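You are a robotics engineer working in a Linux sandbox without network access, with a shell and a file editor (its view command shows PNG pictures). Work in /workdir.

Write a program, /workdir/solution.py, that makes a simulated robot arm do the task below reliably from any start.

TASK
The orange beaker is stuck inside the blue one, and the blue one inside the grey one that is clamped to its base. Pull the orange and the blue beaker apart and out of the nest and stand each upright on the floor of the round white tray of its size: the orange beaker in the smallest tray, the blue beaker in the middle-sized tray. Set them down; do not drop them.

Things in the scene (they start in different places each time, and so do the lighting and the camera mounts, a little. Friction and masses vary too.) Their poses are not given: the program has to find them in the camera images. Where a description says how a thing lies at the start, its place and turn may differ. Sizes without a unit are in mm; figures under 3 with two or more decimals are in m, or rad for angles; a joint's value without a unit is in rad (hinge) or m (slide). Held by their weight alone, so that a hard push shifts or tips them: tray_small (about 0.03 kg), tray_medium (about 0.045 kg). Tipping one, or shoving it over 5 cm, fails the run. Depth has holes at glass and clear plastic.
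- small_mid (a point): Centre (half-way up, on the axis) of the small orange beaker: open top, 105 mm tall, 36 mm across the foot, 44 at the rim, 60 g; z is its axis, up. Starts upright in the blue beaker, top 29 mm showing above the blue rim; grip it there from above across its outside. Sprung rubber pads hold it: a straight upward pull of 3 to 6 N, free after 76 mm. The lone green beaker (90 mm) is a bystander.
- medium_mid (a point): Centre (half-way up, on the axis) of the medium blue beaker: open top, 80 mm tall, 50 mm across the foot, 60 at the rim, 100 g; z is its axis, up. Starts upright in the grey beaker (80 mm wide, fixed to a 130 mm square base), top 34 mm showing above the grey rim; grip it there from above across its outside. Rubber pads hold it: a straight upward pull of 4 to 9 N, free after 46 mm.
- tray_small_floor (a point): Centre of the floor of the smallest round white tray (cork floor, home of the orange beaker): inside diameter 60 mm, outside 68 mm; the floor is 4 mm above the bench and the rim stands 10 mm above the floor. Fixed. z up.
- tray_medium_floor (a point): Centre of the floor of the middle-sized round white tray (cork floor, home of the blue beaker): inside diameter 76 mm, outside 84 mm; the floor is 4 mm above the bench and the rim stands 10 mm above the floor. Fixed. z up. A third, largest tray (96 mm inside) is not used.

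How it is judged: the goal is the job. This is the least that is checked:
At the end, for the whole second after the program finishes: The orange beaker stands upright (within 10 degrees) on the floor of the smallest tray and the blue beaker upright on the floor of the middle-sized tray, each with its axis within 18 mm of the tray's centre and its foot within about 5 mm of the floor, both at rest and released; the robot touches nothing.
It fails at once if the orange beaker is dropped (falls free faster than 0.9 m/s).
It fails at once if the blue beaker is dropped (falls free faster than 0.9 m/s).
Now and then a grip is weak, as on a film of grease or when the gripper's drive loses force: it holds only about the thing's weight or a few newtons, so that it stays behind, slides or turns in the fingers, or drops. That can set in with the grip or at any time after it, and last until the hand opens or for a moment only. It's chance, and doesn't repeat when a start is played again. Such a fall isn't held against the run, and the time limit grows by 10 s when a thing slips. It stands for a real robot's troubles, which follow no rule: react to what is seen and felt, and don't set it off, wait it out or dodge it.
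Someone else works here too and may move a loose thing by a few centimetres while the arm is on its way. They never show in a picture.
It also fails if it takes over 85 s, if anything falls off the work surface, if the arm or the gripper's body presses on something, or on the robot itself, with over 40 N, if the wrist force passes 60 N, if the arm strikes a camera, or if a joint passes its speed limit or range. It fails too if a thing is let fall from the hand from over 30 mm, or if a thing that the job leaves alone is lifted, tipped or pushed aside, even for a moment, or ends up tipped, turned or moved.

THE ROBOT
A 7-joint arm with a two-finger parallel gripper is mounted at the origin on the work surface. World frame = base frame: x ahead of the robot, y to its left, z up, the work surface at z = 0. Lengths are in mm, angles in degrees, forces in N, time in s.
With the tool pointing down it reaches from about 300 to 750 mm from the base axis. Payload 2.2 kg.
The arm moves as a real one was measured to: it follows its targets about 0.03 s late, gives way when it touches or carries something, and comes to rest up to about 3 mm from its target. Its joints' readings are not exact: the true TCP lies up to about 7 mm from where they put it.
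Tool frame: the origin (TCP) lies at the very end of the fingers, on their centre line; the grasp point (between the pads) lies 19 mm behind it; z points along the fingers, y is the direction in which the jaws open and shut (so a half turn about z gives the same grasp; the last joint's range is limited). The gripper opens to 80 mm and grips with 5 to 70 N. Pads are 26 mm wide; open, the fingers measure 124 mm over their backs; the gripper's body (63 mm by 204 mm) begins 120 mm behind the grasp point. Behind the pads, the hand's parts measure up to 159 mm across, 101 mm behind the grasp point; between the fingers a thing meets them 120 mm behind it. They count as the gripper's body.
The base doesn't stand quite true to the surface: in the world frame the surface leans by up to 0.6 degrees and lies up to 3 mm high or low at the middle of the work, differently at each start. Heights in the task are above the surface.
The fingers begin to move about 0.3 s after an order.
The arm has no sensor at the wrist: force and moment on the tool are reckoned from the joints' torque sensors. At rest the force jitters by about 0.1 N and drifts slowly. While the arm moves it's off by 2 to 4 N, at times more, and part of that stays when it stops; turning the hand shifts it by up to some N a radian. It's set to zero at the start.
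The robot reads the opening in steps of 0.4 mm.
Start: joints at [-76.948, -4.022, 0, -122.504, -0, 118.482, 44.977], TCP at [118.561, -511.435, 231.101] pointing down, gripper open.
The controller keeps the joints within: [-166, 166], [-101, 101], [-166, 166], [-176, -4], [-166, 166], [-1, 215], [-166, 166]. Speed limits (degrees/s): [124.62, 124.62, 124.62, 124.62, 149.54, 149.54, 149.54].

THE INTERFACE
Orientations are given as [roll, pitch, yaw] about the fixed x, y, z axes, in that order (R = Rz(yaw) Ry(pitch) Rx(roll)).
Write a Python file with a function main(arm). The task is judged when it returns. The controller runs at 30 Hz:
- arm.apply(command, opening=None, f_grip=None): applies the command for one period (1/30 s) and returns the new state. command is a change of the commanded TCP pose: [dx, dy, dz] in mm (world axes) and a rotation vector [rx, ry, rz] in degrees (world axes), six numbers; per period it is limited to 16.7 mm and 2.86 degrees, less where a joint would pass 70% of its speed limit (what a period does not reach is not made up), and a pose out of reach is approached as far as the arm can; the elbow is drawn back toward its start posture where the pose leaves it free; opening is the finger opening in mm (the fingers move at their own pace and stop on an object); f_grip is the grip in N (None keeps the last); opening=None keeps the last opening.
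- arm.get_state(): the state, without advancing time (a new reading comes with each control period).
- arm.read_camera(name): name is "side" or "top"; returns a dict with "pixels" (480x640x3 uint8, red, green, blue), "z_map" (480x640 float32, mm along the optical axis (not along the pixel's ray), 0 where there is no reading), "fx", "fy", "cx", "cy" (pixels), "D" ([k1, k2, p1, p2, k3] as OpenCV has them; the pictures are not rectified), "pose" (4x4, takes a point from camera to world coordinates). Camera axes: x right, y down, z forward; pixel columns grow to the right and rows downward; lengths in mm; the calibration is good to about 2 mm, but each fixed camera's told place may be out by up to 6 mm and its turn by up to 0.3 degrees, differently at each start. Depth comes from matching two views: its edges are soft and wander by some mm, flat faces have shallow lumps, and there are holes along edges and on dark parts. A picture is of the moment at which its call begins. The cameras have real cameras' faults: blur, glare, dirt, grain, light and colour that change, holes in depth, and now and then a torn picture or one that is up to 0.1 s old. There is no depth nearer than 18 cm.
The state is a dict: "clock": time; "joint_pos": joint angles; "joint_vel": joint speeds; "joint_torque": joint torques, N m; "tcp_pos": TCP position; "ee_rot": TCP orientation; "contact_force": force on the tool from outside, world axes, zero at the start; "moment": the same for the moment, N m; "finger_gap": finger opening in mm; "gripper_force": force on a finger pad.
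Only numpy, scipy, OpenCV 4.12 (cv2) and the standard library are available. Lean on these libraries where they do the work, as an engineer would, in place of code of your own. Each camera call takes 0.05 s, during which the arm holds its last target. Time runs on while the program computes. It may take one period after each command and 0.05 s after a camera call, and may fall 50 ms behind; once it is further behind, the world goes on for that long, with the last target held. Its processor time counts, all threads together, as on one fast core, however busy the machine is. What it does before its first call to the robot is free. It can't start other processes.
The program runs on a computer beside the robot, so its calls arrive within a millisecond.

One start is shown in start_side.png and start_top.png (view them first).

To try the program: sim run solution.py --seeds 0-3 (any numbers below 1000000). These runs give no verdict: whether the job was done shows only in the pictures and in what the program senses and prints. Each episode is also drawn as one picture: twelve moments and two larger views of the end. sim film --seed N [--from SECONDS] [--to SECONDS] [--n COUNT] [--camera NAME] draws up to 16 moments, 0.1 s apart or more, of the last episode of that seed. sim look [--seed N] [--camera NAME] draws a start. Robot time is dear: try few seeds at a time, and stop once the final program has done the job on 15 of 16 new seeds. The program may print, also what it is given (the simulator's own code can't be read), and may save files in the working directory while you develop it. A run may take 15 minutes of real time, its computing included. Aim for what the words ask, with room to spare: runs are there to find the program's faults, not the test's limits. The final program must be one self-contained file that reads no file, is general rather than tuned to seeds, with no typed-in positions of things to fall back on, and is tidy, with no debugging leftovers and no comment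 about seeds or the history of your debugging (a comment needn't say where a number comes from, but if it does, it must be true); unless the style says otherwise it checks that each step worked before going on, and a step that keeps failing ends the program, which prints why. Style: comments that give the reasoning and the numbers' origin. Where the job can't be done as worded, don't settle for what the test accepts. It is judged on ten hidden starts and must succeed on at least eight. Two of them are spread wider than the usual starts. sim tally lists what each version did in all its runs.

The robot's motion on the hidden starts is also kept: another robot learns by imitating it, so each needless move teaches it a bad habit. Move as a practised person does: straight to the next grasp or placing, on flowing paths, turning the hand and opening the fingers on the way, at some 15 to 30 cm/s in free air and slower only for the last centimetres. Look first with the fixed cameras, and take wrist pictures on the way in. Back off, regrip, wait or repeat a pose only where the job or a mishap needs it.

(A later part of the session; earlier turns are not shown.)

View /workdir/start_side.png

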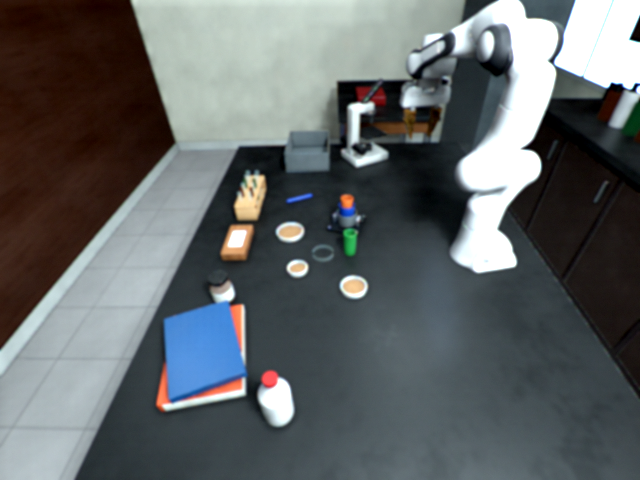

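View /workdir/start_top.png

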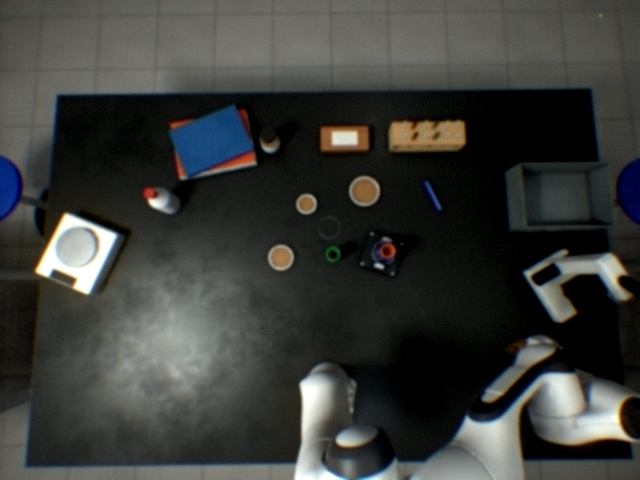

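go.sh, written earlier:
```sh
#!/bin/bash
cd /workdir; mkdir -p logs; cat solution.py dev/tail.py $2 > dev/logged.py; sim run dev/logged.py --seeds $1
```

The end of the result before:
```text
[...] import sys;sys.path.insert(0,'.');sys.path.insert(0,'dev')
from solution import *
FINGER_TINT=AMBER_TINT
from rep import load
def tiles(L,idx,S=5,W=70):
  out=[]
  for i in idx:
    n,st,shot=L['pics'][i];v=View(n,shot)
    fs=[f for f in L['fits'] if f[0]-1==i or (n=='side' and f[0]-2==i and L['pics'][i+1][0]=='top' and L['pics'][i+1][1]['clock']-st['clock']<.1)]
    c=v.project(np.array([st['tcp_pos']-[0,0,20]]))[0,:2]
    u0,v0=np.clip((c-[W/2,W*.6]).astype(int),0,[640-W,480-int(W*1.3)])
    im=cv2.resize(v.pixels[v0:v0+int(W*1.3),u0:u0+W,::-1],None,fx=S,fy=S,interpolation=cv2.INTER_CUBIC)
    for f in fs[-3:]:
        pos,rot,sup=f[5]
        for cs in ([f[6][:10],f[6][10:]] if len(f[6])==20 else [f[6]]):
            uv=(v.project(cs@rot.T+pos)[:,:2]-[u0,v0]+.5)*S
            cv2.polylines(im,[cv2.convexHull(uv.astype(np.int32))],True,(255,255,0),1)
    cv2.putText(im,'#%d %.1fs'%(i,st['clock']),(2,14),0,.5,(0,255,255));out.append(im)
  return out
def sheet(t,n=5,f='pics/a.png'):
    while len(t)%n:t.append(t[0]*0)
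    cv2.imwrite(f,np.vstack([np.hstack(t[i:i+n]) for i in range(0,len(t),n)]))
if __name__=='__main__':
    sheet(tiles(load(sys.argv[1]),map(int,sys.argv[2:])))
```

```bash
cd /workdir && python dev/t9.py
```

View /workdir/pics/a.png

```text
logs/r_1799226385164439472.pkl old shift [1.8 1.6 1.5]
    68 top new-old [-0.5  0.2] 0.83  side-top new [2.3 2.2] 0.68  old [1.8 1.6] 0.84
    84 top new-old [0.1 0.4] 0.73  side-top new [-1.   4.6] 0.64  old [-1.8  2.1] 0.87
    104 top new-old [-0.2 -0.3] 0.93  side-top new [2.5 3.2] 0.68  old [1.8 0.9] 0.82
    beaker side-top [1.6 6.4]
logs/r_1799226437109531126.pkl old shift [-1.8  5.2 -1.6]
    68 top new-old [-0.4  0.2] 0.93  side-top new [-1.3  6.4] 0.83  old [-1.8  5.2] 0.89
    84 top new-old [-0.3 -0. ] 0.95  side-top new [-1.5  5.3] 0.77  old [-2.7  3.6] 0.87
    104 top new-old [-0.6  0.5] 0.95  side-top new [-0.4  8.4] 0.80  old [-1.4  6.1] 0.88
    beaker side-top [-1.6 11.3]
logs/r_1799226486453057790.pkl old shift [-8.2 -2.2  1.4]
    68 top new-old [-1.  -0.7] 0.78  side-top new [-8.5 -2. ] 0.85  old [-9.1 -4.3] 0.91
    84 top new-old [-0.1  0.6] 0.86  side-top new [-7.2 -1.5] 0.89  old [-7.9 -2.2] 0.91
    104 top new-old [-0.5  0.5] 0.80  side-top new [-8.5 -0.4] 0.88  old [-8.2 -1.4] 0.94
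    beaker side-top [-6.  -1.2]
logs/r_1799226490693883983.pkl old shift [-0.6 -5.7  5.1]
    68 top new-old [-0.5 -0.1] 0.90  side-top new [3.8 1.6] 0.51  old [ 4.  -9.5] 0.50
    84 top new-old [ 0.2 -0.7] 0.93  side-top new [-0.9 -2.8] 0.73  old [-0.6 -5.7] 0.88
    104 top new-old [-0.2 -0.6] 0.92  side-top new [1.8 0.4] 0.57  old [ 2.1 -4.8] 0.69
    beaker side-top [ 3.6 -0.5]
old/r_1799225511819830908.pkl old shift [-0.7  3.3  3.8]
    68 top new-old [ 0.1 -0.2] 0.88  side-top new [-0.3  2.1] 0.80  old [-0.2  0.8] 0.89
    84 top new-old [-0.1  0.9] 0.78  side-top new [-1.  5.] 0.81  old [-0.7  4.6] 0.90
    104 top new-old [-0.7  0.5] 0.77  side-top new [-1.3  3.9] 0.80  old [-1.3  3.3] 0.90
    beaker side-top [0.2 6.2]
old/r_1799225513794312990.pkl old shift [ 1.8  4.7 -2. ]
    68 top new-old [-0.7  0.6] 0.79  side-top new [3.2 4.4] 0.95  old [2.3 4.7] 0.96
    84 top new-old [-0.5  0.5] 0.76  side-top new [2.3 5.7] 0.92  old [1.4 5.1] 0.96
    104 top new-old [-0.1 -1. ] 0.80  side-top new [1.9 2.9] 0.93  old [1.8 1.3] 0.95
    beaker side-top [0.7 3.4]
old/r_1799225514180085366.pkl old shift [  3.1 -17.9  -4. ]
    68 top new-old [-0.3  1.1] 0.84  side-top new [  1.3 -18.2] 0.84  old [  1.2 -19. ] 0.90
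    84 top new-old [-0.4 -0.3] 0.92  side-top new [  3.6 -16.1] 0.80  old [  3.1 -17.9] 0.86
    104 top new-old [-0.3 -0.2] 0.94  side-top new [  3.7 -15.7] 0.82  old [  3.1 -17.4] 0.87
    beaker side-top [  2.7 -12.4]
old/r_1799225542349395445.pkl old shift [ 4.3 -4.6 -1.9]
    68 top new-old [0.1 0.6] 0.92  side-top new [ 4.5 -4.6] 0.58  old [ 4.3 -7.1] 0.82
    84 top new-old [-0.3  0. ] 0.76  side-top new [ 4.4 -3.6] 0.61  old [ 4.4 -3.8] 0.87
    104 top new-old [-0.9  0.8] 0.77  side-top new [ 5.  -2.9] 0.66  old [ 4.1 -4.6] 0.86
    beaker side-top [ 3.3 -0.3]
old/r_1799225555971528598.pkl old shift [0.1 2.8 4.6]
    68 top new-old [-0.2  0.6] 0.93  side-top new [2.5 3.5] 0.74  old [2.2 3.7] 0.96
    84 top new-old [ 0.  -0.1] 0.86  side-top new [-0.9 -1.6] 0.49  old [-0.9 -1.7] 0.86
    104 top new-old [-0.4  0.3] 0.94  side-top new [0.2 2.6] 0.68  old [0.1 2.8] 0.91
    beaker side-top [0.8 3.4]
old/r_1799226150110301129.pkl old shift [-2.6 -8.1 -0.3]
    68 top new-old [-0.  -0.1] 0.74  side-top new [-5.2 -6.4] 0.75  old [-5.5 -8.1] 0.83
    84 top new-old [-0.5  0.3] 0.79  side-top new [-2.9 -9. ] 0.74  old [-2.6 -8.1] 0.85
    104 top new-old [-0.1  0.6] 0.79  side-top new [-3.2 -9.4] 0.62  old [-2.5 -8.5] 0.83
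    beaker side-top [-4.9 -3.5]
old/r_1799226151440236890.pkl old shift [3.3 0.2 2.8]
    68 top new-old [-0.1 -0.6] 0.76  side-top new [3.3 0.4] 0.79  old [ 3.3 -0.4] 0.76
    84 top new-old [-0.3  0.6] 0.75  side-top new [4.5 0.4] 0.83  old [4.2 0.5] 0.85
    104 top new-old [-0.9 -0.8] 0.81  side-top new [3.9 1.2] 0.78  old [3.3 0.2] 0.79
    beaker side-top [4.5 6.8]
old/r_1799226226154266890.pkl old shift [-5.   0.4 -9.8]
    68 top new-old [ 0.1 -0.2] 0.66  side-top new [-3.   3.9] 0.87  old [-3.6  1.1] 0.94
    84 top new-old [ 0. -0.] 0.49  side-top new [-6.2  1. ] 0.86  old [-6.3 -0.3] 0.89
    beaker side-top [2.1 2.7]
old/r_1799226230217098076.pkl old shift [11.7 -4.4  3.6]
    68 top new-old [-0.7 -0.6] 0.84  side-top new [13.  -2.6] 0.65  old [11.7 -5.3] 0.85
    84 top new-old [ 0.4 -0.2] 0.85  side-top new [12.2 -3.3] 0.80  old [12.1 -4.4] 0.92
    104 top new-old [-1.4  0.5] 0.79  side-top new [10.7 -0.3] 0.75  old [10.4 -3.5] 0.86
    beaker side-top [12.2  1.3]
```

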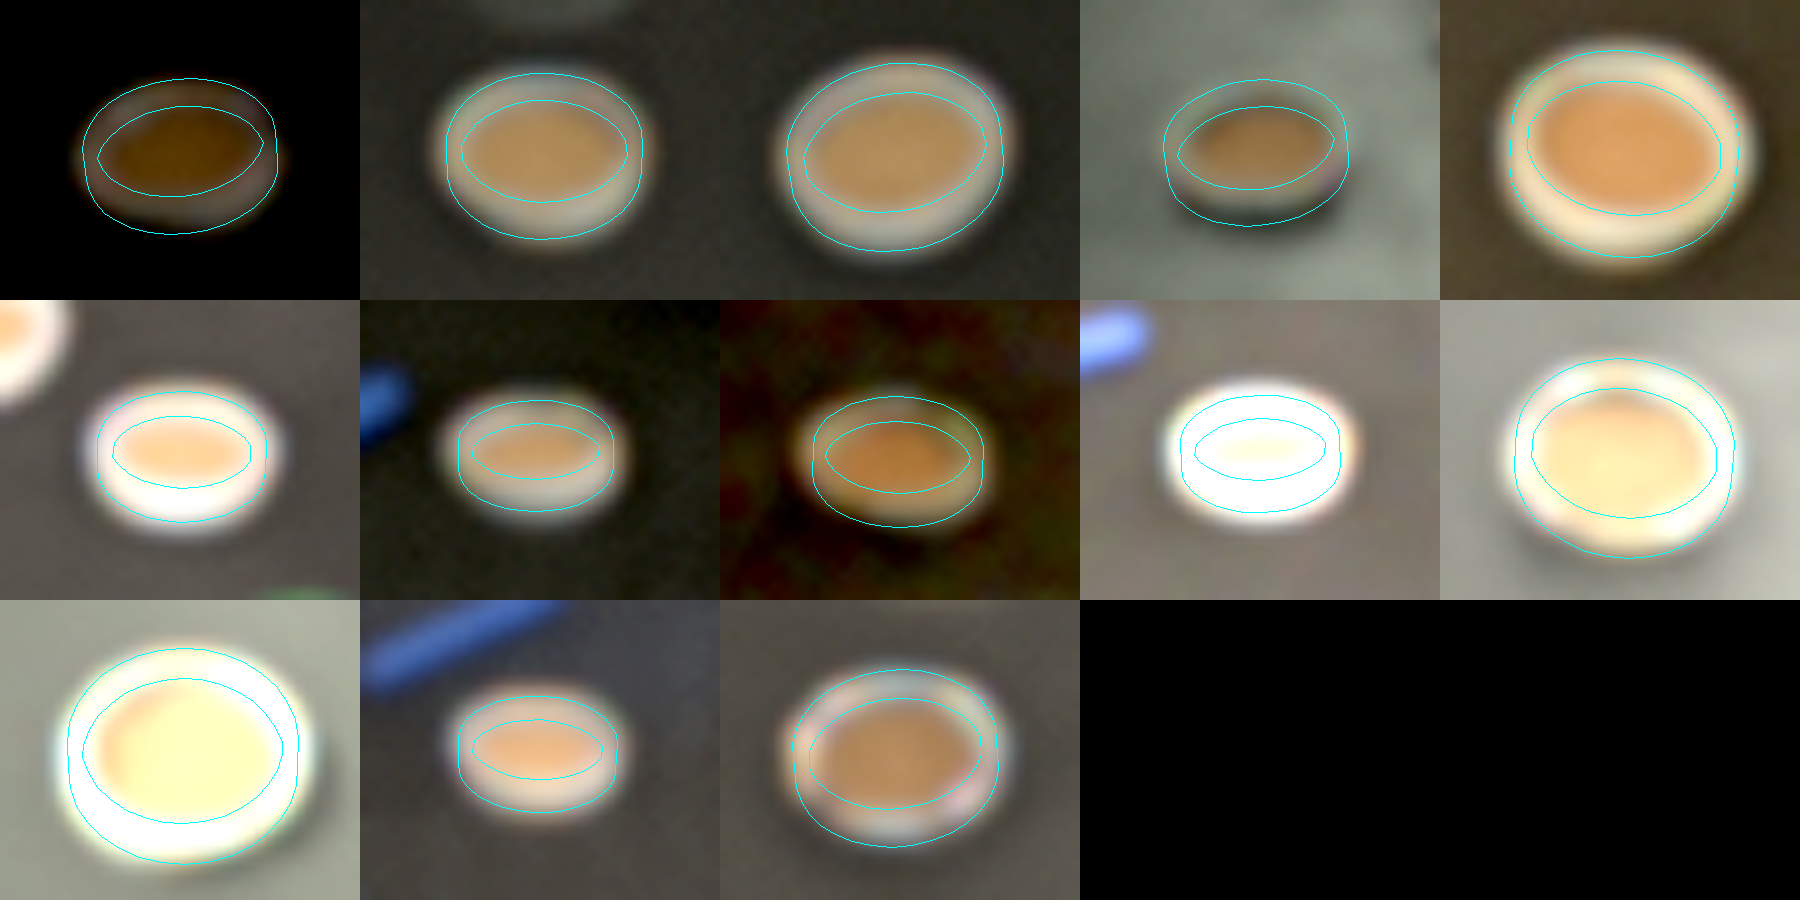

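```bash
cd /workdir && cat > dev/t11.py <<'E'
import sys,glob,pickle,time;sys.path.insert(0,'.');sys.path.insert(0,'dev')
import solution as S, v1
from solution import *
from rep import load
cv2.setNumThreads(1);np.set_printoptions(precision=2,suppress=True,linewidth=220)
rng=np.random.default_rng(0)
def cands(view,bench):
    cell = 3
    xy = np.mgrid[150:900:cell, -600:600:cell].transpose(1, 2, 0).astype(float)
    rims = np.dstack([xy, bench.level(xy) + TRAY_HEIGHT-5])
    plan = sample(view.pixels, view.project(rims.reshape(-1, 3))[:, :2].reshape(xy.shape))
    o={}
    for size in TRAY_SIZES:
        n = (size // 2 + 12) // cell
        radius = cell * np.hypot(*np.mgrid[-n:n + 1, -n:n + 1])[..., None]
        pattern = np.select([radius < size / 2 - 5, radius < size / 2 + 1],[(200, 150, 100), (255, 255, 255)], 50).astype(np.uint8)
        m = cv2.matchTemplate(plan, cv2.GaussianBlur(pattern, (0, 0), 1), cv2.TM_CCOEFF_NORMED)
        _, l, _, (col, row) = cv2.minMaxLoc(m)
        o[size]=(l,cv2.circle(m.copy(),(col,row),10,0,-1).max(),fit_tray(view,size,bench.under(xy[row+n,col+n])))
    return o
seen=set()
for n in sorted(glob.glob('old/*.pkl')+glob.glob('logs/*.pkl')):
    P=pickle.load(open(n[:-4]+'.p0','rb'));key=round(P[0][2]['pose'][0,3],2)
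    if key in seen:continue
    seen.add(key);top,side=View('top',P[0][2]),View('side',P[1][2]);bt,bs=Bench(top),Bench(side)
    a,b=cands(top,bt),cands(side,bs)
    print(n[-12:],' | '.join('top %.2f/%.2f s%.2f side %.2f/%.2f s%.2f d%3.0f'%(a[s][0],a[s][1],a[s][2].support,b[s][0],b[s][1],b[s][2].support,length((a[s][2].pos-b[s][2].pos)[:2])) for s in a))
    w=[]
    for v,be in((top,bt),(side,bs)):
      for k in range(40):
        p=be.under(np.r_[rng.uniform(350,700),rng.uniform(-300,300)])
        for s in (68,84):
            f=fit_tray(v,s,p,55)
            d=min(length((f.pos-a[q][2].pos)[:2])-0 for q in a)
            if length((f.pos-a[s][2].pos)[:2])>25: w.append((f.support,d<30))
    w=np.array(w);print('      wrong: other tray',np.sort(w[w[:,1]>0,0])[-3:],'else',np.sort(w[w[:,1]==0,0])[-3:], 'trays',[a[s][2].pos[:2].round() for s in a])
E
python dev/t11.py
```

```text
64439472.pkl top 0.96/0.62 s0.81 side 0.88/0.70 s0.69 d  3 | top 0.94/0.71 s0.74 side 0.85/0.69 s0.66 d  4 | top 0.96/0.67 s0.94 side 0.94/0.68 s0.68 d  3
      wrong: other tray [0.49 0.5  0.51] else [0.61 0.61 0.62] trays [array([707.,  -7.]), array([ 473., -364.]), array([446., 235.])]
09531126.pkl top 0.94/0.60 s0.93 side 0.89/0.72 s0.84 d  7 | top 0.92/0.69 s0.95 side 0.94/0.76 s0.77 d  6 | top 0.93/0.67 s0.94 side 0.88/0.71 s0.81 d  9
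      wrong: other tray [0.56 0.84 0.85] else [0.46 0.53 0.54] trays [array([576.,  71.]), array([506., 202.]), array([ 669., -153.])]
53057790.pkl top 0.95/0.67 s0.79 side 0.92/0.67 s0.85 d  9 | top 0.95/0.68 s0.84 side 0.87/0.75 s0.89 d  7 | top 0.95/0.69 s0.79 side 0.88/0.77 s0.88 d  8
      wrong: other tray [0.66 0.66 0.67] else [0.55 0.55 0.57] trays [array([699., 180.]), array([ 556., -130.]), array([ 689., -154.])]
93883983.pkl top 0.92/0.59 s0.91 side 0.61/0.60 s0.00 d665 | top 0.94/0.69 s0.93 side 0.77/0.61 s0.73 d  3 | top 0.93/0.67 s0.93 side 0.55/0.55 s0.26 d204
      wrong: other tray [0.43 0.46 0.81] else [0.44 0.45 0.59] trays [array([651., -38.]), array([479., 331.]), array([640., 190.])]
19830908.pkl top 0.95/0.60 s0.88 side 0.90/0.68 s0.78 d  2 | top 0.96/0.70 s0.79 side 0.80/0.75 s0.80 d  5 | top 0.95/0.69 s0.76 side 0.83/0.78 s0.81 d  4
      wrong: other tray [0.65 0.65 0.68] else [0.43 0.46 0.52] trays [array([392., 247.]), array([ 494., -308.]), array([ 619., -167.])]
94312990.pkl top 0.95/0.63 s0.81 side 0.82/0.63 s0.95 d  5 | top 0.96/0.71 s0.76 side 0.80/0.80 s0.91 d  6 | top 0.94/0.69 s0.80 side 0.90/0.78 s0.93 d  3
      wrong: other tray [0.72 0.72 0.73] else [0.54 0.71 0.89] trays [array([ 499., -172.]), array([ 597., -257.]), array([436., 213.])]
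80085366.pkl top 0.95/0.62 s0.85 side 0.81/0.69 s0.84 d 18 | top 0.95/0.69 s0.92 side 0.95/0.78 s0.79 d 17 | top 0.96/0.68 s0.94 side 0.92/0.68 s0.83 d 16
      wrong: other tray [0.38 0.45 0.7 ] else [0.55 0.55 0.59] trays [array([ 524., -319.]), array([546., 375.]), array([672., 190.])]
49395445.pkl top 0.96/0.59 s0.93 side 0.86/0.60 s0.57 d  6 | top 0.96/0.70 s0.75 side 0.88/0.77 s0.61 d  6 | top 0.93/0.67 s0.77 side 0.86/0.69 s0.66 d  5
      wrong: other tray [0.62 0.64 0.65] else [0.67 0.72 0.78] trays [array([ 474., -181.]), array([697.,  51.]), array([ 657., -154.])]
71528598.pkl top 0.95/0.61 s0.92 side 0.67/0.62 s0.74 d  4 | top 0.94/0.70 s0.86 side 0.79/0.77 s0.48 d  2 | top 0.95/0.66 s0.94 side 0.71/0.68 s0.49 d427
      wrong: other tray [0.54 0.54 0.55] else [0.57 0.57 0.57] trays [array([ 524., -288.]), array([483., 272.]), array([ 652., -121.])]
10301129.pkl top 0.97/0.70 s0.75 side 0.90/0.68 s0.76 d  8 | top 0.94/0.72 s0.80 side 0.88/0.67 s0.74 d  9 | top 0.93/0.66 s0.78 side 0.88/0.75 s0.62 d 10
      wrong: other tray [0.67 0.68 0.68] else [0.82 0.85 0.89] trays [array([446., 223.]), array([ 647., -142.]), array([ 492., -263.])]
40236890.pkl top 0.96/0.65 s0.75 side 0.90/0.66 s0.79 d  3 | top 0.96/0.70 s0.75 side 0.81/0.71 s0.85 d  5 | top 0.95/0.67 s0.81 side 0.89/0.78 s0.78 d  4
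      wrong: other tray [0.62 0.65 0.67] else [0.92 0.92 0.94] trays [array([480., 274.]), array([ 422., -206.]), array([646., 149.])]
54266890.pkl top 0.86/0.55 s0.65 side 0.82/0.70 s0.87 d  5 | top 0.83/0.71 s0.49 side 0.92/0.77 s0.86 d  6 | top 0.76/0.64 s0.28 side 0.94/0.73 s0.82 d  5
      wrong: other tray [0.7  0.7  0.77] else [0.54 0.55 0.55] trays [array([ 555., -291.]), array([600., 178.]), array([456., 202.])]
17098076.pkl top 0.95/0.74 s0.86 side 0.91/0.70 s0.64 d 13 | top 0.92/0.67 s0.85 side 0.92/0.73 s0.79 d 13 | top 0.92/0.67 s0.81 side 0.88/0.64 s0.74 d 11
      wrong: other tray [0.45 0.46 0.52] else [0.57 0.58 0.9 ] trays [array([587., 122.]), array([430., 296.]), array([ 722., -279.])]
```

```bash
cd /workdir && cat > /tmp/e.py <<'E'
import sys;sys.path.insert(0,'dev')
from ed import edit
edit(("        matched = visible = 0\n","        matched = visible = whole = 0\n"),
("            visible += np.sum(~hidden)\n","            visible, whole = visible + np.sum(~hidden), whole + len(hidden)\n"),
("""    # A stump of outline under 20 points long proves nothing, however well it matches.
    return Fit(pos, turn(spin) @ rot, matched / max(visible, 20))""",
"""    # A stump of outline proves nothing, however well it matches, least of all without depth.
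    return Fit(pos, turn(spin) @ rot, matched / max(visible, 20, 0.7 * whole * flat))"""))
E
python /tmp/e.py; cat > dev/t12.py <<'E'
import sys,glob,pickle,time;sys.path.insert(0,'.');sys.path.insert(0,'dev')
import solution as S, v1
from solution import *
from rep import load
cv2.setNumThreads(1);np.set_printoptions(precision=0,suppress=True,linewidth=220)
def pose(st):return Pose(st['tcp_pos'],Rotation.from_euler('xyz',st['ee_rot'],degrees=True).as_matrix())
seen=set()
for n in sorted(glob.glob('old/*.pkl')+glob.glob('logs/*.pkl')):
    P=load(n[:-4])['pics'];key=round(P[0][2]['pose'][0,3],2)
    if key in seen:continue
    seen.add(key);o=v1.Scene(P[0][2],P[1][2],pose(P[0][1]));print(n)
    for size in (68,84):
        r=[]
        for nm,st,sh in P[2:34]:
            v=View(nm,sh,o.top_shift if nm=='top' else 0.);t=time.time();f=fit_tray(v,size,o.trays[size],55);t=time.time()-t
            d=(f.pos-o.trays[size])[:2]
            r.append('%s%s%d'%(nm[0],'.' if length(d)<6 else '(%d,%d)'%tuple(d),f.support*100))
        print('  ',size,' '.join(r),'%.0fms'%(t*1e3))
E
python dev/t12.py
```

```text
logs/r_1799226385164439472.pkl
   68 s.64 s.61 s.58 t.78 s.55 s.51 s.53 s.45 s(2,-6)38 s(2,-6)40 s(1,-7)38 t.61 s.52 t.62 s.48 t.68 s.51 t.64 s.45 t(18,-3)57 s.46 t(18,-5)56 s.52 t(17,-4)48 s.52 t(17,-5)48 s.46 t(18,-3)52 s.45 t(18,-5)51 s.49 t(17,-5)55 9ms
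   84 s(-3,11)26 s(-3,19)24 s(0,65)17 t.74 s.67 s.65 s.69 s.63 s.0 s(9,60)14 s(-22,91)11 t.72 s.67 t.74 s(-2,5)58 t.85 s(-2,6)60 t.83 s.65 t.69 s.68 t.61 s.67 t.69 s.69 t.70 s.63 t.70 s.65 t.68 s.65 t.68 9ms
logs/r_1799226437109531126.pkl
   68 s.83 s.82 s.81 t.91 s.82 t.92 s.83 t.89 s.83 t.90 s.83 t.92 s.84 t.91 s.83 t.92 s.84 t.94 s.83 s.84 s.83 t.86 s.75 s.70 s.60 s.76 s.76 s.76 t.88 s.75 s.63 s.61 8ms
   84 s.75 s.75 s.76 t.84 s.75 t.89 s.74 t.82 s.75 t.84 s.74 t.90 s.75 t.91 s.75 t.89 s.74 t.90 s.76 s.76 s.75 t.81 s.76 s.76 s.76 s.76 s.76 s.76 t.49 s.69 s.68 s.68 10ms
logs/r_1799226486453057790.pkl
   68 s.86 s.87 s.86 t.77 s(-19,-27)75 s(-19,-27)77 s(-18,-28)82 s(-18,-28)76 s(-17,-29)84 s(-17,-29)82 s(-17,-29)81 s(-17,-29)82 t(-17,-26)72 s(-17,-29)83 t(-16,-27)74 s(-17,-29)80 t(-16,-27)72 s(-17,-29)82 s(-17,-29)83 s(-17,-29)83 t(-17,-26)73 s(-17,-29)82 s(-17,-29)82 s(-17,-29)84 s(-17,-29)82 s(-17,-29)75 s(-17,-29)83 s(-17,-29)80 s(-17,-29)85 t(-17,-26)69 9ms
   84 s.89 s.87 s.88 t.84 s.84 s.82 s.84 s.87 s.83 s.88 s.90 s.89 t.89 s.81 t.81 s.83 t.81 s.38 s.40 s(5,-20)6 t.87 s(-20,-77)14 s(-32,-73)19 s(-13,-76)5 s(-19,-70)8 s(-23,-76)12 s(-20,-66)8 s(-31,-71)19 s(-29,-38)3 t(-29,36)25 10ms
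logs/r_1799226490693883983.pkl
   68 s(4,7)51 s(3,7)52 s(3,7)54 t.94 s(6,3)48 s(4,6)53 s(6,3)40 s(6,2)52 s(5,1)45 s(6,2)51 s(6,2)52 s.51 t.74 s(6,3)51 t.70 s(5,3)46 t.76 s(6,3)49 s(-39,-54)23 s(5,2)50 t.42 s(6,1)48 s(7,1)53 s(6,1)54 s(6,1)51 t.71 s(6,2)55 t.69 s(6,4)51 t.70 9ms
   84 s.71 s.71 s.68 t.78 s.74 s.73 s.73 s.72 s.73 s.68 s.69 s.67 t.79 s.73 t.84 s.73 t.90 s.73 s.72 s.75 t.91 s.64 s.66 s.67 s.70 t(7,-5)12 s.67 t(5,-4)10 s.70 t(6,-4)7 10ms
old/r_1799225511819830908.pkl
   68 s(-11,20)78 s(-11,19)78 s(-12,20)78 t(-12,20)55 s(-11,20)74 s(-11,19)67 s(-11,18)62 s(-11,18)63 s(-11,19)62 s(-11,18)63 t(-29,45)18 s(-11,18)63 s(-11,18)62 s(-11,18)61 s(-11,19)60 t(-12,21)74 s(-11,19)63 t(-11,21)70 10ms
   84 s.79 s.78 s.80 t.70 s.82 s.81 s.80 s.74 s.77 s(-1,9)25 t.68 s.75 s.70 s.55 s.56 t.0 s.52 t.62 10ms
old/r_1799225513794312990.pkl
   68 s.89 s.90 s.94 t.90 s(17,-6)81 s(16,-7)77 s(16,-9)77 s(16,-8)77 s(17,-8)80 s(18,-9)77 s(17,-10)74 s(16,-11)78 t(17,-9)63 s(17,-7)82 s(17,-7)79 s(17,-7)73 s(17,-8)78 t(18,-8)12 s(17,-8)80 t(24,-25)39 9ms
   84 s.89 s.90 s.75 t.72 s.94 s.93 s.92 s.93 s.93 s.81 s.79 s.66 t.69 s.81 s.90 s.65 s.66 t(-60,62)8 s.64 t.58 9ms
old/r_1799225514180085366.pkl
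   68 s.85 s.85 s.84 t.76 s.81 s.75 s.70 s.74 s.71 s.72 s.71 s.77 t.66 s(14,83)9 s(42,40)9 s(-74,6)9 s.0 t.64 s.73 t.69 9ms
   84 s.78 s.79 s.78 t.73 s.78 s.79 s.79 s.78 s.79 s.78 s.79 s.78 t.75 s.72 s.67 s.63 s.63 t.55 s.67 t.60 10ms
old/r_1799225542349395445.pkl
   68 t.87 s.60 t.83 s.58 s(-49,69)14 s.27 s(-28,-4)13 t.91 s.59 s.53 s.53 s(-68,-90)20 s(-63,-72)25 s.0 t.62 s(9,38)19 t.60 s(-34,-26)25 t.61 s.56 t(5,-20)47 s(-24,11)2 s(-52,-60)13 s(-19,95)11 t.62 s.47 s.44 s.53 s.52 s.54 s.51 t.62 8ms
   84 t.74 s.58 t.55 s.55 s.56 s.55 s.60 t.78 s.61 s.57 s.56 s.52 s.59 s.57 t.80 s.56 t.76 s.60 t.68 s.59 t.55 s.56 s.57 s.55 t.80 s.47 s.43 s(-3,12)33 s.47 s(-5,14)30 s(-4,15)39 t.17 11ms
old/r_1799225555971528598.pkl
   68 s(2,26)14 s(8,72)20 s(-29,-36)15 t.73 s.71 s.74 s.75 s.75 t(31,59)1 s.72 t(49,53)9 s.76 t(28,53)3 s.77 t(51,50)3 s.72 s.76 s.76 t.0 s.69 s.72 s.67 s.63 s(0,12)67 s(0,13)77 s(0,20)70 s(-1,20)68 9ms
   84 s.78 s.73 s.78 t.84 s.49 s.53 s.49 s.50 t.79 s.50 t.89 s.55 t.88 s.52 t.88 s.54 s.56 s.49 t.89 s.50 s.49 s.50 s.50 s.53 s.50 s.51 s.53 12ms
old/r_1799226150110301129.pkl
   68 s.80 s.80 s.80 t(16,1)1 s(6,14)71 s(7,15)67 s(6,13)68 s(7,13)70 s(7,12)72 s(6,12)74 t.0 s(6,13)68 t(8,13)83 s(6,13)71 t(8,13)81 s(6,13)70 s(6,13)70 s(6,13)71 t(8,13)70 s(6,13)70 s(6,13)69 s(6,13)69 s(6,13)70 t(8,13)80 9ms
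   84 s.52 s.46 s(-37,-85)7 t.74 s.76 s.79 s.79 s.20 s.14 s(-2,-13)3 t.62 s.76 t.24 s.75 t.22 s.76 s.73 s.55 t.45 s.71 s.70 s.69 s.64 t.5 10ms
old/r_1799226151440236890.pkl
   68 s.77 s.77 s.77 t.90 s.78 s.82 s.62 s.69 s.67 s.68 t.74 s.68 t.75 s.69 t.71 s.67 t.71 s.68 t.73 s.69 t.65 s.68 t.74 s.67 t.77 s.66 s.67 s.67 t.79 s.69 s.69 s.67 11ms
   84 s.85 s.83 s.84 t.16 s.0 s.0 s(-20,-41)8 s.84 s.83 s.86 t.71 s(-6,8)80 t.0 s(-6,8)78 t.0 s(-6,8)79 t.0 s(-6,8)80 t(61,43)9 s(-5,8)80 t.0 s(-6,8)79 t.0 s(-5,8)82 t(60,44)8 s(-5,9)85 s(-6,9)84 s(-6,9)85 t(-6,8)93 s(-6,9)81 s(-6,10)81 s(-6,9)57 8ms
old/r_1799226226154266890.pkl
   68 s(-16,-9)84 s(-16,-9)85 s(-16,-9)85 t(-19,-10)88 s(-17,-10)84 t(44,52)14 s(-17,-9)84 t(48,51)12 s(-17,-10)84 t(56,45)8 s(-17,-9)82 t(46,51)11 s(-17,-10)84 t(41,54)23 s(-17,-9)87 s(-16,-9)88 s(-17,-9)88 t(-20,-11)91 s(-17,-8)80 s(-16,-9)74 s(-16,-12)77 s(-16,-13)80 s(-16,-12)83 s(-16,-13)80 t(-19,-11)83 s(9,-66)33 s(-27,-39)28 s(18,-2)25 s(10,-75)31 t(-19,-11)78 10ms
   84 s.85 s.85 s.86 t.79 s.85 t.90 s.87 t.43 s.85 t.88 s.85 t.80 s.85 t.90 s.85 s.86 s.88 t.79 s.85 s.86 s.86 s.84 s.86 s.86 t.94 s.80 s.83 s.74 s.72 t(-38,3)8 10ms
old/r_1799226230217098076.pkl
   68 s.68 s.78 s.77 t.53 s.81 t(23,7)3 s.66 t(27,26)4 s.67 t(23,36)5 s.79 t(27,14)12 s.65 t.0 s.67 s.69 s.77 t.95 s.76 s.66 s.70 s.75 s.61 s.77 t.84 s.67 s.73 s.58 s.72 t(28,9)33 9ms
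   84 s.81 s.82 s.80 t.67 s.84 t.79 s.83 t.51 s.81 t.86 s.83 t.75 s.82 t.79 s.80 s.80 s.82 t.0 s.82 s.83 s.83 s.85 s.85 s.81 t.75 s.82 s.78 s.77 s.78 t.44 10ms
```

```bash
cd /workdir && cat > /tmp/e.py <<'E'
import sys;sys.path.insert(0,'dev')
from ed import edit
edit(
("""TALLEST = 170 ""","""TRAY_SUPPORT = 0.42  # in recorded pictures, trays in plain view fitted above this and wrong places below
TALLEST = 170 """),
('''    """Trays by size: a white ring round cork on dark, matched in a plan view of the work area."""
''','''    """Likeness and place of each tray: a white ring round cork on dark, matched in a plan view."""
'''),
("""    trays = {}
    for size in TRAY_SIZES:
        n = (size""","""    for size in TRAY_SIZES:
        n = (size"""),
("""        found = fit_tray(view, size, bench.under(xy[row + n, col + n]))
        if likeness > 0.7 and found.support > 0.7:
            trays[size] = found.pos
    return trays
""","""        yield likeness, xy[row + n, col + n]
"""),
("""        from_top = find_trays(top, Bench(top))
        if ORANGE.tray not in from_top or BLUE.tray not in from_top:
            raise Mishap("the small and the middle-sized tray were not both found")

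        # The trays show sharply in both cameras, so they tie the top one to the seen frame.
        from_side = {size: fit_tray(side, size, self.bench.under(pos), reach=25)
                     for size, pos in from_top.items()}
        shifts = [f.pos - from_top[size] for size, f in from_side.items() if f.support > 0.7]
        if not shifts:
            raise Mishap("the side camera shows no tray")
        self.top_shift = np.median(shifts, axis=0)
        self.trays = {size: self.bench.under(pos + self.top_shift) for size, pos in from_top.items()}
""","""        cameras, pairs = [(side, self.bench), (top, Bench(top))], {}
        for size, *matches in zip(TRAY_SIZES, *(find_trays(*camera) for camera in cameras)):
            likeness, place = max(matches, key=lambda match: match[0])
            if likeness > 0.7:      # trays mostly reach 0.9, the next best thing about 0.7
                pairs[size] = [fit_tray(view, size, bench.under(place), 25) for view, bench in cameras]
        if ORANGE.tray not in pairs or BLUE.tray not in pairs:
            raise Mishap("the small and the middle-sized tray were not both found")

        # The trays show sharply in both cameras, so they tie the top one to the seen frame.
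        shifts = [s.pos - t.pos for s, t in pairs.values() if min(s.support, t.support) > TRAY_SUPPORT]
        if not shifts:
            raise Mishap("no tray shows in both cameras")
        self.top_shift = np.median(shifts, axis=0)
        self.trays = {size: s.pos if s.support > t.support else self.bench.under(t.pos + self.top_shift)
                      for size, (s, t) in pairs.items()}
"""),
('''        """Follow a tray that someone may have moved by a few centimetres."""
        old = self.trays[size]
        found = max((fit_tray(view, size, old, reach=55) for view in views), key=lambda f: f.support)
        if found.support > 0.45 and length(found.pos - old) < 70:
            self.trays[size] = self.bench.under(found.pos)
''','''        """Follow a tray that someone may have moved, in the first view that shows it."""
        old = self.trays[size]
        for view in views:
            found = fit_tray(view, size, old, reach=55)
            if found.support > TRAY_SUPPORT and length(found.pos - old) < 70:
                self.trays[size] = self.bench.under(found.pos)
                break
'''),
("""        self.track_tray(views, beaker.tray)
        found = self.fit_standing""","""        # From the top, the orange beaker would pass for the tray's cork.
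        self.track_tray(views[:1], beaker.tray)
        found = self.fit_standing"""),
('''        """Where a lost beaker is, be it in the nest, standing, lying or leaning; None if unseen.

        Outside the nest it is the thing that rises above the known skyline, whatever the light.
        """
        nested = self.search_nest(views, beaker, hand)
        if nested:
            return nested
        known = cv2.dilate(self.skyline_without(beaker), np.ones((3, 3), np.uint8))
        for order in (views, views[::-1]):
''','''        """Where a lost beaker is, be it standing, lying or leaning; None if it is not seen.

        It is the thing that rises above the known skyline, whatever the light.
        """
        known = cv2.dilate(self.skyline_without(beaker), np.ones((3, 3), np.uint8))
        for order in (views[::-1], views):
'''),
('''    """The TCP pose and its Jacobian, in metres and radians so that its rows weigh alike."""''',
 '''    """TCP pose, wrist centre and Jacobian (in metres and radians, so that its rows weigh alike)."""'''),
("    return tcp, np.vstack([np.cross(axes,","    return tcp, origins[4], np.vstack([np.cross(axes,"),
("tcp, jacobian = kinematics(joints)","tcp, _, jacobian = kinematics(joints)"),
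("""        return None if track is None else (poses, track)
""","""        if track is None:
            return None
        # A leaning hand brings the wrist down among things; its housing is given a 75 mm radius.
        if tilt_of(-goal.rot[:, 2]) > 20:
            wrists = np.array([kinematics(angles)[1] for angles in track[-5:]])
            if self.scene.intrusion(wrists - 75 * UP, spare=7) > 0:
                return None
        return poses, track

    def untried(self, goals):
        return [goal for goal in goals
                if not any(length(goal.pos - bad.pos) < 10 and degrees_between(goal.rot, bad.rot) < 8
                           for bad in self.blocked)]
"""),
("(0.5, 0.35, 0.65, 0.2, 0.05)","(0.5, 0.35, 0.65, 0.25)"),
("product(allowances, self.rank(goals, start.rot))","product(allowances, self.untried(self.rank(goals, start.rot)))"),
("""        goals = [goal for goal in self.grasps(beaker)
                 if not any(length(goal.pos - bad.pos) < 10 and degrees_between(goal.rot, bad.rot) < 8
                            for bad in self.blocked)]
        for allowance, goal in product(JOINT_ALLOWANCES, goals):
""","""        for allowance, goal in product(JOINT_ALLOWANCES, self.untried(self.grasps(beaker))):
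"""),
("# grasps at which a finger met something","# grasps and placings at which the hand met something"),
('''"""Lower until the floor is felt; False if it is felt too early, as on the tray's rim."""''',
 '''"""Lower until something is felt; returns how far above the tray's floor that was."""'''),
("        return hand.pose.pos[2] < goal.pos[2] + 7\n","        return hand.pose.pos[2] - goal.pos[2]\n"),
("""                # Felt high again after a fresh aim, it is the height that is off; the look tells.
                if not self.set_down(beaker, goal) and attempt == 0:
                    raise Mishap("it touched down too high")
""","""                # The rim is 10 mm up. Felt a little high again after a fresh aim, it is the height
                # that is off; higher still, the hand has met something and needs another pose.
                early = self.set_down(beaker, goal)
                if early > 15:
                    self.blocked.append(goal)
                if early > 7 + 3 * attempt:
                    raise Mishap(f"it touched down {early:.0f} mm too high")
"""),
("""        last, misses = None, 0
        for _ in range(30):         # about 8 s of looking
            views = self.both_views()
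            pose = scene.search(views, beaker, self.seen_hand())
            # It may still be rolling, unless the nest's pads hold it.
            still = pose and last and length(pose.pos - last.pos) < 3
            if still or pose and scene.is_nested(beaker, pose.pos):
                scene.track_tray(views, beaker.tray)
                scene.add(beaker, pose)
                return scene.is_home(beaker, pose)
            last, misses = pose, misses + (not pose)
            if not pose and misses in (2, 5):
                self.step_aside()
        raise Failure(f"the {beaker.name} beaker is nowhere to be seen at rest")

    def step_aside(self):
        \"\"\"Uncover what is under the arm: swing 25 degrees away from the side camera, 250 mm up.\"\"\"
        pos, rot = self.hand.lead
        swing = turn(np.radians(-25 if pos[1] > -300 else 25) * UP)
        self.hand.follow([Pose(pos + 40 * UP, rot), Pose(np.r_[(swing @ pos)[:2], 250], swing @ rot)],
                         np.array([LIFT_SPEED, TRAVEL_SPEED]))
        self.hand.settle()
""","""        pose = self.look_close(beaker) or self.look_close(beaker) or self.look_around(beaker)
        scene.add(beaker, pose)
        return scene.is_home(beaker, pose)

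    def look_close(self, beaker):
        \"\"\"The beaker's pose if it has stayed in the nest or stands in its tray.\"\"\"
        scene, views = self.scene, self.both_views()
        if scene.shows_home(views, beaker):
            return Pose(scene.floor(beaker), UPRIGHT)
        return scene.search_nest(views, beaker, self.seen_hand())

    def look_around(self, beaker):
        \"\"\"The pose of a fallen beaker, once two looks agree, for it may still be rolling.\"\"\"
        self.step_aside()
        last, misses = None, 0
        for _ in range(30):
            views = self.both_views()
            pose = self.scene.search(views, beaker, self.seen_hand())
            if pose and last and length(pose.pos - last.pos) < 3:
                self.scene.track_tray(views, beaker.tray)
                return pose
            last, misses = pose, misses + (not pose)
            if not pose and misses in (3, 6):
                self.step_aside()
        raise Failure(f"the {beaker.name} beaker is nowhere to be seen at rest")

    def step_aside(self):
        \"\"\"Uncover what is under the arm: swing up to 40 degrees toward the start, which hides nothing.\"\"\"
        start, home = self.hand.lead, self.start.pos
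        bearing, last = np.arctan2([start.pos[1], home[1]], [start.pos[0], home[0]])
        swing = turn(np.clip(last - bearing, *np.radians([-40, 40])) * UP)
        goal = Pose(np.r_[unit((swing @ start.pos)[:2]) * length(home[:2]), home[2]],
                    swing @ stand_up(-start.rot[:, 2]) @ start.rot)
        start = Pose(start.pos + CARRY_MARGIN * UP, start.rot)
        self.hand.follow(self.route(start, goal, hand_probes(WIDE_OPEN), CARRY_MARGIN), TRAVEL_SPEED)
        self.hand.settle()
"""),
("        self.scene = self.survey()\n","        self.start, self.scene = self.hand.pose, self.survey()\n"),
)
E
python /tmp/e.py
python - <<'E'
import re
s=open('/workdir/dev/tail.py').read()
s=s.replace("def fit(views,tint,shapes,pos,*a,**k):\n    r=_fit(views,tint,shapes,pos,*a,**k)\n","def fit(views,model,pos,*a,**k):\n    r=_fit(views,model,pos,*a,**k);tint=next(iter(model));shapes=model[tint][:2]\n")
s=s.replace("if name=='search':","if name in('search','search_nest'):").replace("_trace(Scene,'search')","_trace(Scene,'search');_trace(Scene,'search_nest')")
open('/workdir/dev/tail.py','w').write(s)
s=open('/workdir/dev/check.py').read()
s=s.replace("_fit([v],TRAY_TINT,tray_shape(b.tray),self.scene.trays[b.tray],flat=True,reach=10)","fit_tray(v,b.tray,self.scene.trays[b.tray],10)").replace("b.tint,beaker_shape(b)","beaker_model(b)")
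open('/workdir/dev/check.py','w').write(s)
E
cat > dev/t13.py <<'E'
import sys,glob,pickle,time;sys.path.insert(0,'.');sys.path.insert(0,'dev')
import solution as S, v1
from solution import *
cv2.setNumThreads(1);np.set_printoptions(precision=1,suppress=True,linewidth=220)
def pose(st):return Pose(st['tcp_pos'],Rotation.from_euler('xyz',st['ee_rot'],degrees=True).as_matrix())
seen=set()
for n in sorted(glob.glob('old/*.pkl')+glob.glob('logs/*.pkl')):
    P=pickle.load(open(n[:-4]+'.p0','rb'));key=round(P[0][2]['pose'][0,3],2)
    if key in seen:continue
    seen.add(key);t=time.time();o=v1.Scene(P[0][2],P[1][2],pose(P[0][1]));t1=time.time();s=Scene(P[0][2],P[1][2],pose(P[0][1]));t2=time.time()
    print(n[-10:],'%.2f %.2f'%(t1-t,t2-t1),s.top_shift,'nest',s.nest,s.nest-o.nest,[(s.trays[k]-o.trays[k])[:2] for k in (68,84)],s.skyline.max())
E
python dev/t13.py
```

```text
439472.pkl 0.23 0.35 [2.3 2.8 1.4] nest [543.4  90.4  24.1] [ 0.   0.5 -0. ] [array([0. , 1.4]), array([0.5, 1.6])] 597.19226
531126.pkl 0.18 0.25 [-1.2  6.3 -1.6] nest [ 381.1 -274.6   18.7] [ 0.4 -2.   0. ] [array([0.2, 1.4]), array([0.3, 1.1])] 630.95935
057790.pkl 0.19 0.28 [-8.3 -1.4  1.4] nest [390.9 296.9  24.8] [-0.   0.1 -0. ] [array([-1.3, -0.7]), array([0.9, 1.4])] 611.0264
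883983.pkl 0.16 0.26 [1.8 0.4 5.4] nest [ 527.6 -158.2   25.3] [1.4 4.6 0. ] [array([1.8, 5.9]), array([2.6, 5.4])] 597.1392
830908.pkl 0.18 0.25 [-1.2  4.   3.8] nest [615.7 151.2  21.9] [-0.3  0.6  0. ] [array([-0.4,  0.5]), array([-0.7,  2.7])] 612.5448
312990.pkl 0.17 0.24 [ 2.4  4.6 -2. ] nest [692.2  93.5  18.1] [ 0.4 -0.  -0. ] [array([0.7, 0.4]), array([0.1, 1.4])] 635.54095
085366.pkl 0.17 0.24 [  3.7 -16.1  -4. ] nest [710.2 -74.8  12.2] [ 0.3  1.  -0. ] [array([0.4, 3. ]), array([0.2, 1.5])] 612.4866
395445.pkl 0.16 0.24 [ 4.5 -3.6 -1.9] nest [553.7 173.7  16.5] [0.2 0.3 0. ] [array([0.4, 1.7]), array([-0.1,  1.2])] 611.7589
528598.pkl 0.15 0.22 [0.5 2.6 4.7] nest [572.4  70.9  20.9] [ 0.2 -0.   0. ] [array([0.2, 0.5]), array([ 0.4, -0.2])] 629.24316
301129.pkl 0.17 0.22 [-4.  -9.5 -0.3] nest [650.1 170.1  21.4] [-0.1  0.1  0. ] [array([-2.6,  1.6]), array([-1.8, -1. ])] 600.681
236890.pkl 0.14 0.21 [3.9 0.4 2.7] nest [683.4 -94.   22.4] [-0.  0. -0.] [array([-0.2, -0.5]), array([1.2, 0.8])] 622.8978
266890.pkl 0.14 0.21 [-4.6  2.3 -9.8] nest [ 681.3 -139.     8.5] [ 0.  -1.2  0. ] [array([2.1, 3.2]), array([-1.2,  0.5])] 624.9767
098076.pkl 0.14 0.21 [12.2 -2.6  3.6] nest [ 550.  -177.1   20.5] [0.4 1.3 0. ] [array([-0.2,  1.1]), array([0.9, 1.7])] 604.45953
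```

```bash
cd /workdir && sed -i 's/if early > 15:/if early > 16:/' solution.py && mv logs/* old/ && dev/go.sh 12,9,5,6 dev/check.py
```

```text
seed 12: ran (22.56 s, 0.36 s of it while the program computed)
  peaks (forces smoothed over 0.04 s; joint_speed as a share of its limit): {'wrist_N': 7.41, 'joint_speed': 0.46}
  printed:
    4.8 s, orange beaker: the beaker slipped out of the fingers.
    t=18.3 orange off [-0.1 -1. ] (0.74 0.62) blue off [-0.2 -5.8] (0.61 0.93)
    Done: both beakers are seen standing in their trays.
    logs/r_1799226859848418603 end 21.2583
seed 9: ran (19.55 s, 0.35 s of it while the program computed)
  peaks (forces smoothed over 0.04 s; joint_speed as a share of its limit): {'wrist_N': 7.43, 'joint_speed': 0.48}; upsets: ['tray_small was moved 22 mm at 2.4 s']
  printed:
    t=15.5 orange off [-6.9 12.4] (0.84 0.57) blue off [ 1.9 -4.5] (0.61 0.78)
    Done: both beakers are seen standing in their trays.
    logs/r_1799226847322154903 end 18.25
seed 5: ran (23.05 s, 0.62 s of it while the program computed)
  peaks (forces smoothed over 0.04 s; joint_speed as a share of its limit): {'wrist_N': 8.2, 'joint_speed': 0.34}
  printed:
    t=19.4 orange off [-0.7 -1.4] (0.71 0.75) blue off [-1.6 -6. ] (0.72 0.73)
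    Done: both beakers are seen standing in their trays.
    logs/r_1799226847558353662 end 21.75
seed 6: ran (22.41 s, 0.36 s of it while the program computed)
  peaks (forces smoothed over 0.04 s; joint_speed as a share of its limit): {'wrist_N': 8.19, 'joint_speed': 0.52}
  printed:
    11.6 s, blue beaker: the beaker slipped out of the fingers.
    t=19.2 orange off [ 3.3 -3. ] (0.56 0.77) blue off [-0.6 -1. ] (0.52 0.79)
    Done: both beakers are seen standing in their trays.
    logs/r_1799226860055212211 end 21.1083
seed 5 drawn, picture: /workdir/pics/film_34_5.png
seed 6 drawn, picture: /workdir/pics/film_34_6.png
seed 9 drawn, picture: /workdir/pics/film_34_9.png
seed 12 drawn, picture: /workdir/pics/film_34_12.png
4 run
```

View /workdir/pics/film_34_9.png

```bash
cd /workdir && python dev/rep.py logs/r_1799226847322154903
```

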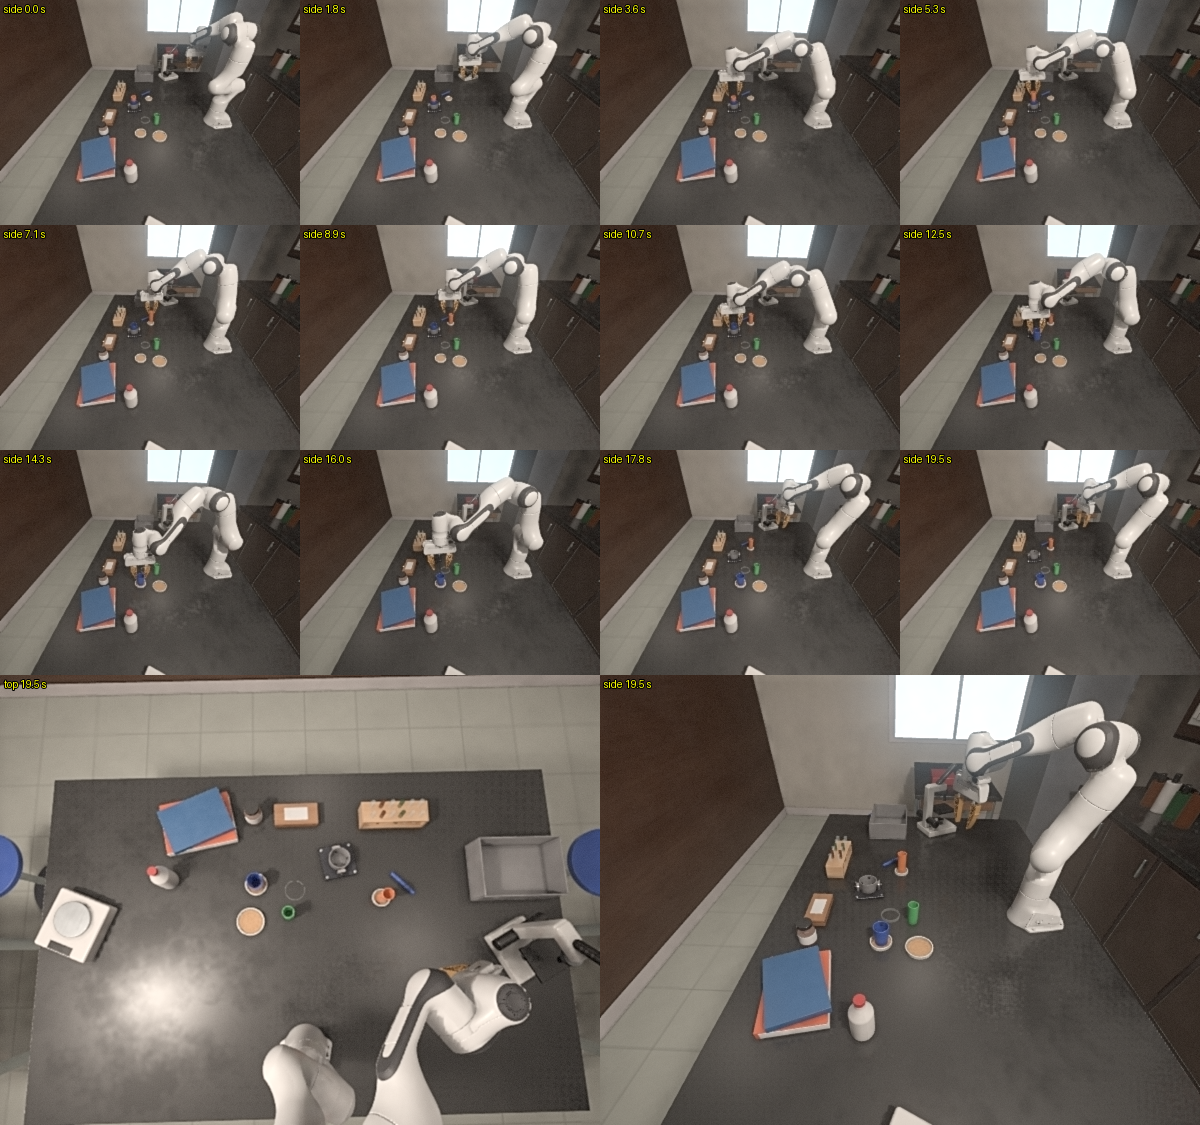

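```text
logs/r_1799226847322154903
0.26      #1 tray x1 [ 551.7 -286.9   -9.4] moved [-0.3  1.1  0. ] tilt [-0. -0.] sup 0.88
0.26      #1 tray x1 [ 554.8 -290.5    1.4] moved [ 2.8 -2.5  0. ] tilt [ 0. -0.] sup 0.66
0.26      #1 tray x1 [594.3 179.3  -9.6] moved [ 0.3 -3.7 -0. ] tilt [ 0. -0.] sup 0.86
0.26      #1 tray x1 [600.5 178.4  -0.8] moved [ 6.5 -4.6  0. ] tilt [0. 0.] sup 0.49
0.32      #1 tray x1 [451.5 200.8  -8.2] moved [ 1.5 -3.2 -0. ] tilt [ 0. -0.] sup 0.83
0.32      #1 tray x1 [456.8 201.9  -0.2] moved [ 6.8 -2.1  0. ] tilt [0. 0.] sup 0.30
0.32      #1 orange x2 [ 681.3 -139.     8.5] moved [  1.1 -11.2  -0. ] tilt [-0.  0.] sup 0.72
0.32      #1 blue x2 [ 681.3 -139.5    4. ] moved [-0.  -0.5 -0.4] tilt [ 0. -0.] sup 0.77
0.40 pick in 
3.28      #2 orange x1 [ 681.6 -138.4    8.2] moved [ 0.2  0.6 -0.3] tilt [0. 0.] sup 0.85
3.28      #2 fingers x1 [ 684.1 -143.1  146.3] moved [ 5.2 -4.4 -1.9] tilt [0.3 0.1] sup 0.71
3.40      #3 orange x1 [ 681.5 -139.2    7.9] moved [ 0.2 -0.2 -0.5] tilt [ 0. -0.] sup 0.81
3.40      #3 fingers x1 [ 687.9 -142.3  140.9] moved [ 6.  -4.6 -1.3] tilt [0.  0.1] sup 0.79
3.40 sight out [[   3.3   -3.4   -6.5] [ 681.5 -138.8    8. ]]
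4.37      #5 tray x1 [ 532.7 -299.    -9.4] moved [-19.  -12.2   0. ] tilt [ 0. -0.] sup 0.86
4.73 grip out (39.800000000000004, 34.99997961184903, array([-0.7, -1.2,  0.3]), array([ 3.3, -3.4, -6.5]))
4.73 carry in 
6.82      #6 fingers x1 [ 531.7 -301.4  127.7] moved [-1.3  0.4  0.5] tilt [-0.2 -0.1] sup 0.65
6.82      #6 orange x1 [ 531.5 -304.8   39. ] moved [ 0.5 -4.6 -3.2] tilt [-0.4  3.4] sup 0.83
6.82      #6 orange x1 [ 531.3 -300.9   40.1] moved [-0.3  3.9  1.1] tilt [-0.5  0.2] sup 0.87
6.82      #6 tray x1 [ 532.6 -297.9   -9.2] moved [-0.1  1.1  0. ] tilt [-0. -0.] sup 0.81
6.93      #7 fingers x1 [ 530.4 -301.5  121.8] moved [-1.   0.5  0.4] tilt [-0.1 -0.2] sup 0.70
6.93      #7 orange x1 [ 531.1 -301.9   34.8] moved [ 1.2 -1.5 -1.4] tilt [-1.1  2.1] sup 0.81
6.93      #7 orange x1 [ 531.3 -299.    36. ] moved [0.2 2.9 1.2] tilt [-1.4  0.1] sup 0.81
6.93      #7 tray x1 [ 532.6 -297.6   -9.2] moved [-0.   0.3 -0. ] tilt [ 0. -0.] sup 0.81
6.93 sight out [[   2.2   -2.9   -6. ] [  -1.6   -0.9   86.7] [  -2.     1.1  -18.3] [ 532.6 -297.7   -9.2]]
7.73 set_down out (array([-0.7, -1. ,  0. ]), np.float64(0.04330104350998454))
7.73 release in 
8.25      #8 tray x1 [ 533.3 -301.4   -9.2] moved [ 0.7 -3.8  0. ] tilt [-0.  0.] sup 0.85
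8.25      #8 orange x1 [ 532.1 -296.4   -5.2] moved [-1.1  5.1  0. ] tilt [-0. -0.] sup 0.78
8.25 pick in 
9.73      #9 blue x1 [ 681.7 -140.6    3.7] moved [ 0.4 -1.7 -0.7] tilt [ 0. -0.] sup 0.93
9.73      #9 fingers x1 [ 681.4 -138.5  114.3] moved [ 1.3  0.4 -0.4] tilt [0.3 0.1] sup 0.73
9.85      #10 blue x1 [ 681.4 -139.7    4. ] moved [ 0.  -0.7 -0.4] tilt [ 0. -0.] sup 0.94
9.85      #10 fingers x1 [ 683.  -137.7  109.4] moved [ 1.6 -0.   0.5] tilt [-0.   0.1] sup 0.73
9.85 sight out [[   3.6   -2.8   -6. ] [ 681.5 -140.2    3.9]]
10.85      #12 tray x1 [594.3 179.5  -9.6] moved [ 0.1  0.3 -0. ] tilt [0. 0.] sup 0.86
11.08 grip out (55.322, 34.99999015479666, array([-0.1, -0.6, -0.7]), array([ 3.6, -2.8, -6. ]))
11.08 carry in 
13.20      #13 fingers x1 [594.2 177.5  99.9] moved [0.5 0.1 1.5] tilt [-0.1  0.1] sup 0.61
13.20      #13 blue x1 [593.9 183.2  44.9] moved [0.1 4.6 1.2] tilt [-0.8 -2.8] sup 0.87
13.20      #13 blue x1 [594.2 181.6  44.4] moved [ 0.3 -1.7 -0.5] tilt [-1.  -0.6] sup 0.87
13.20      #13 tray x1 [594.5 179.3  -9.6] moved [ 0.1 -0.2 -0. ] tilt [0. 0.] sup 0.84
13.32      #14 fingers x1 [594.  180.4  92.4] moved [0.8 0.5 1.2] tilt [-0.2  0. ] sup 0.60
13.32      #14 blue x1 [593.9 183.2  36.7] moved [0.3 1.7 0.5] tilt [-0.2 -0. ] sup 0.88
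13.32      #14 blue x1 [593.8 183.2  36.7] moved [-0.1  0.  -0. ] tilt [-0.1 -0.2] sup 0.87
13.32      #14 tray x1 [594.4 179.   -9.6] moved [-0.1 -0.3 -0. ] tilt [0. 0.] sup 0.82
13.32 sight out [[  4.3  -2.5  -4.6] [ -3.3  -0.8  55.6] [ -3.    0.2 -24.4] [594.4 179.2  -9.6]]
14.12 set_down out (array([-0.1, -1.4,  0.9]), np.float64(0.86759072580778))
14.12 release in 
14.63      #15 tray x1 [594.6 178.6  -9.6] moved [ 0.3 -0.3  0. ] tilt [-0.  0.] sup 0.72
14.63      #15 blue x1 [594.4 175.9  -5.6] moved [-0.2 -2.7  0. ] tilt [ 0. -0.] sup 0.76
15.57      #17 tray x1 [ 513.1 -219.1   -9.2] moved [-20.2  82.3  -0. ] tilt [-0.  0.] sup 0.08
15.57      #17 orange x2 [ 530.1 -296.1   -5.2] moved [-3.2  5.3 -0. ] tilt [-0.  0.] sup 0.71
15.57      #17 tray x1 [594.5 178.6  -9.6] moved [-0.1 -0.1  0. ] tilt [-0.  0.] sup 0.73
15.57      #17 blue x2 [594.9 176.7  -5.6] moved [ 0.4 -1.9  0. ] tilt [ 0. -0.] sup 0.78
18.20      #19 tray x1 [ 531.1 -298.9   -9.2] moved [-2.2  2.5  0. ] tilt [-0.  0.] sup 0.84
18.20      #19 tray x1 [595.3 181.8  -9.6] moved [0.8 3.2 0. ] tilt [0. 0.] sup 0.61
```

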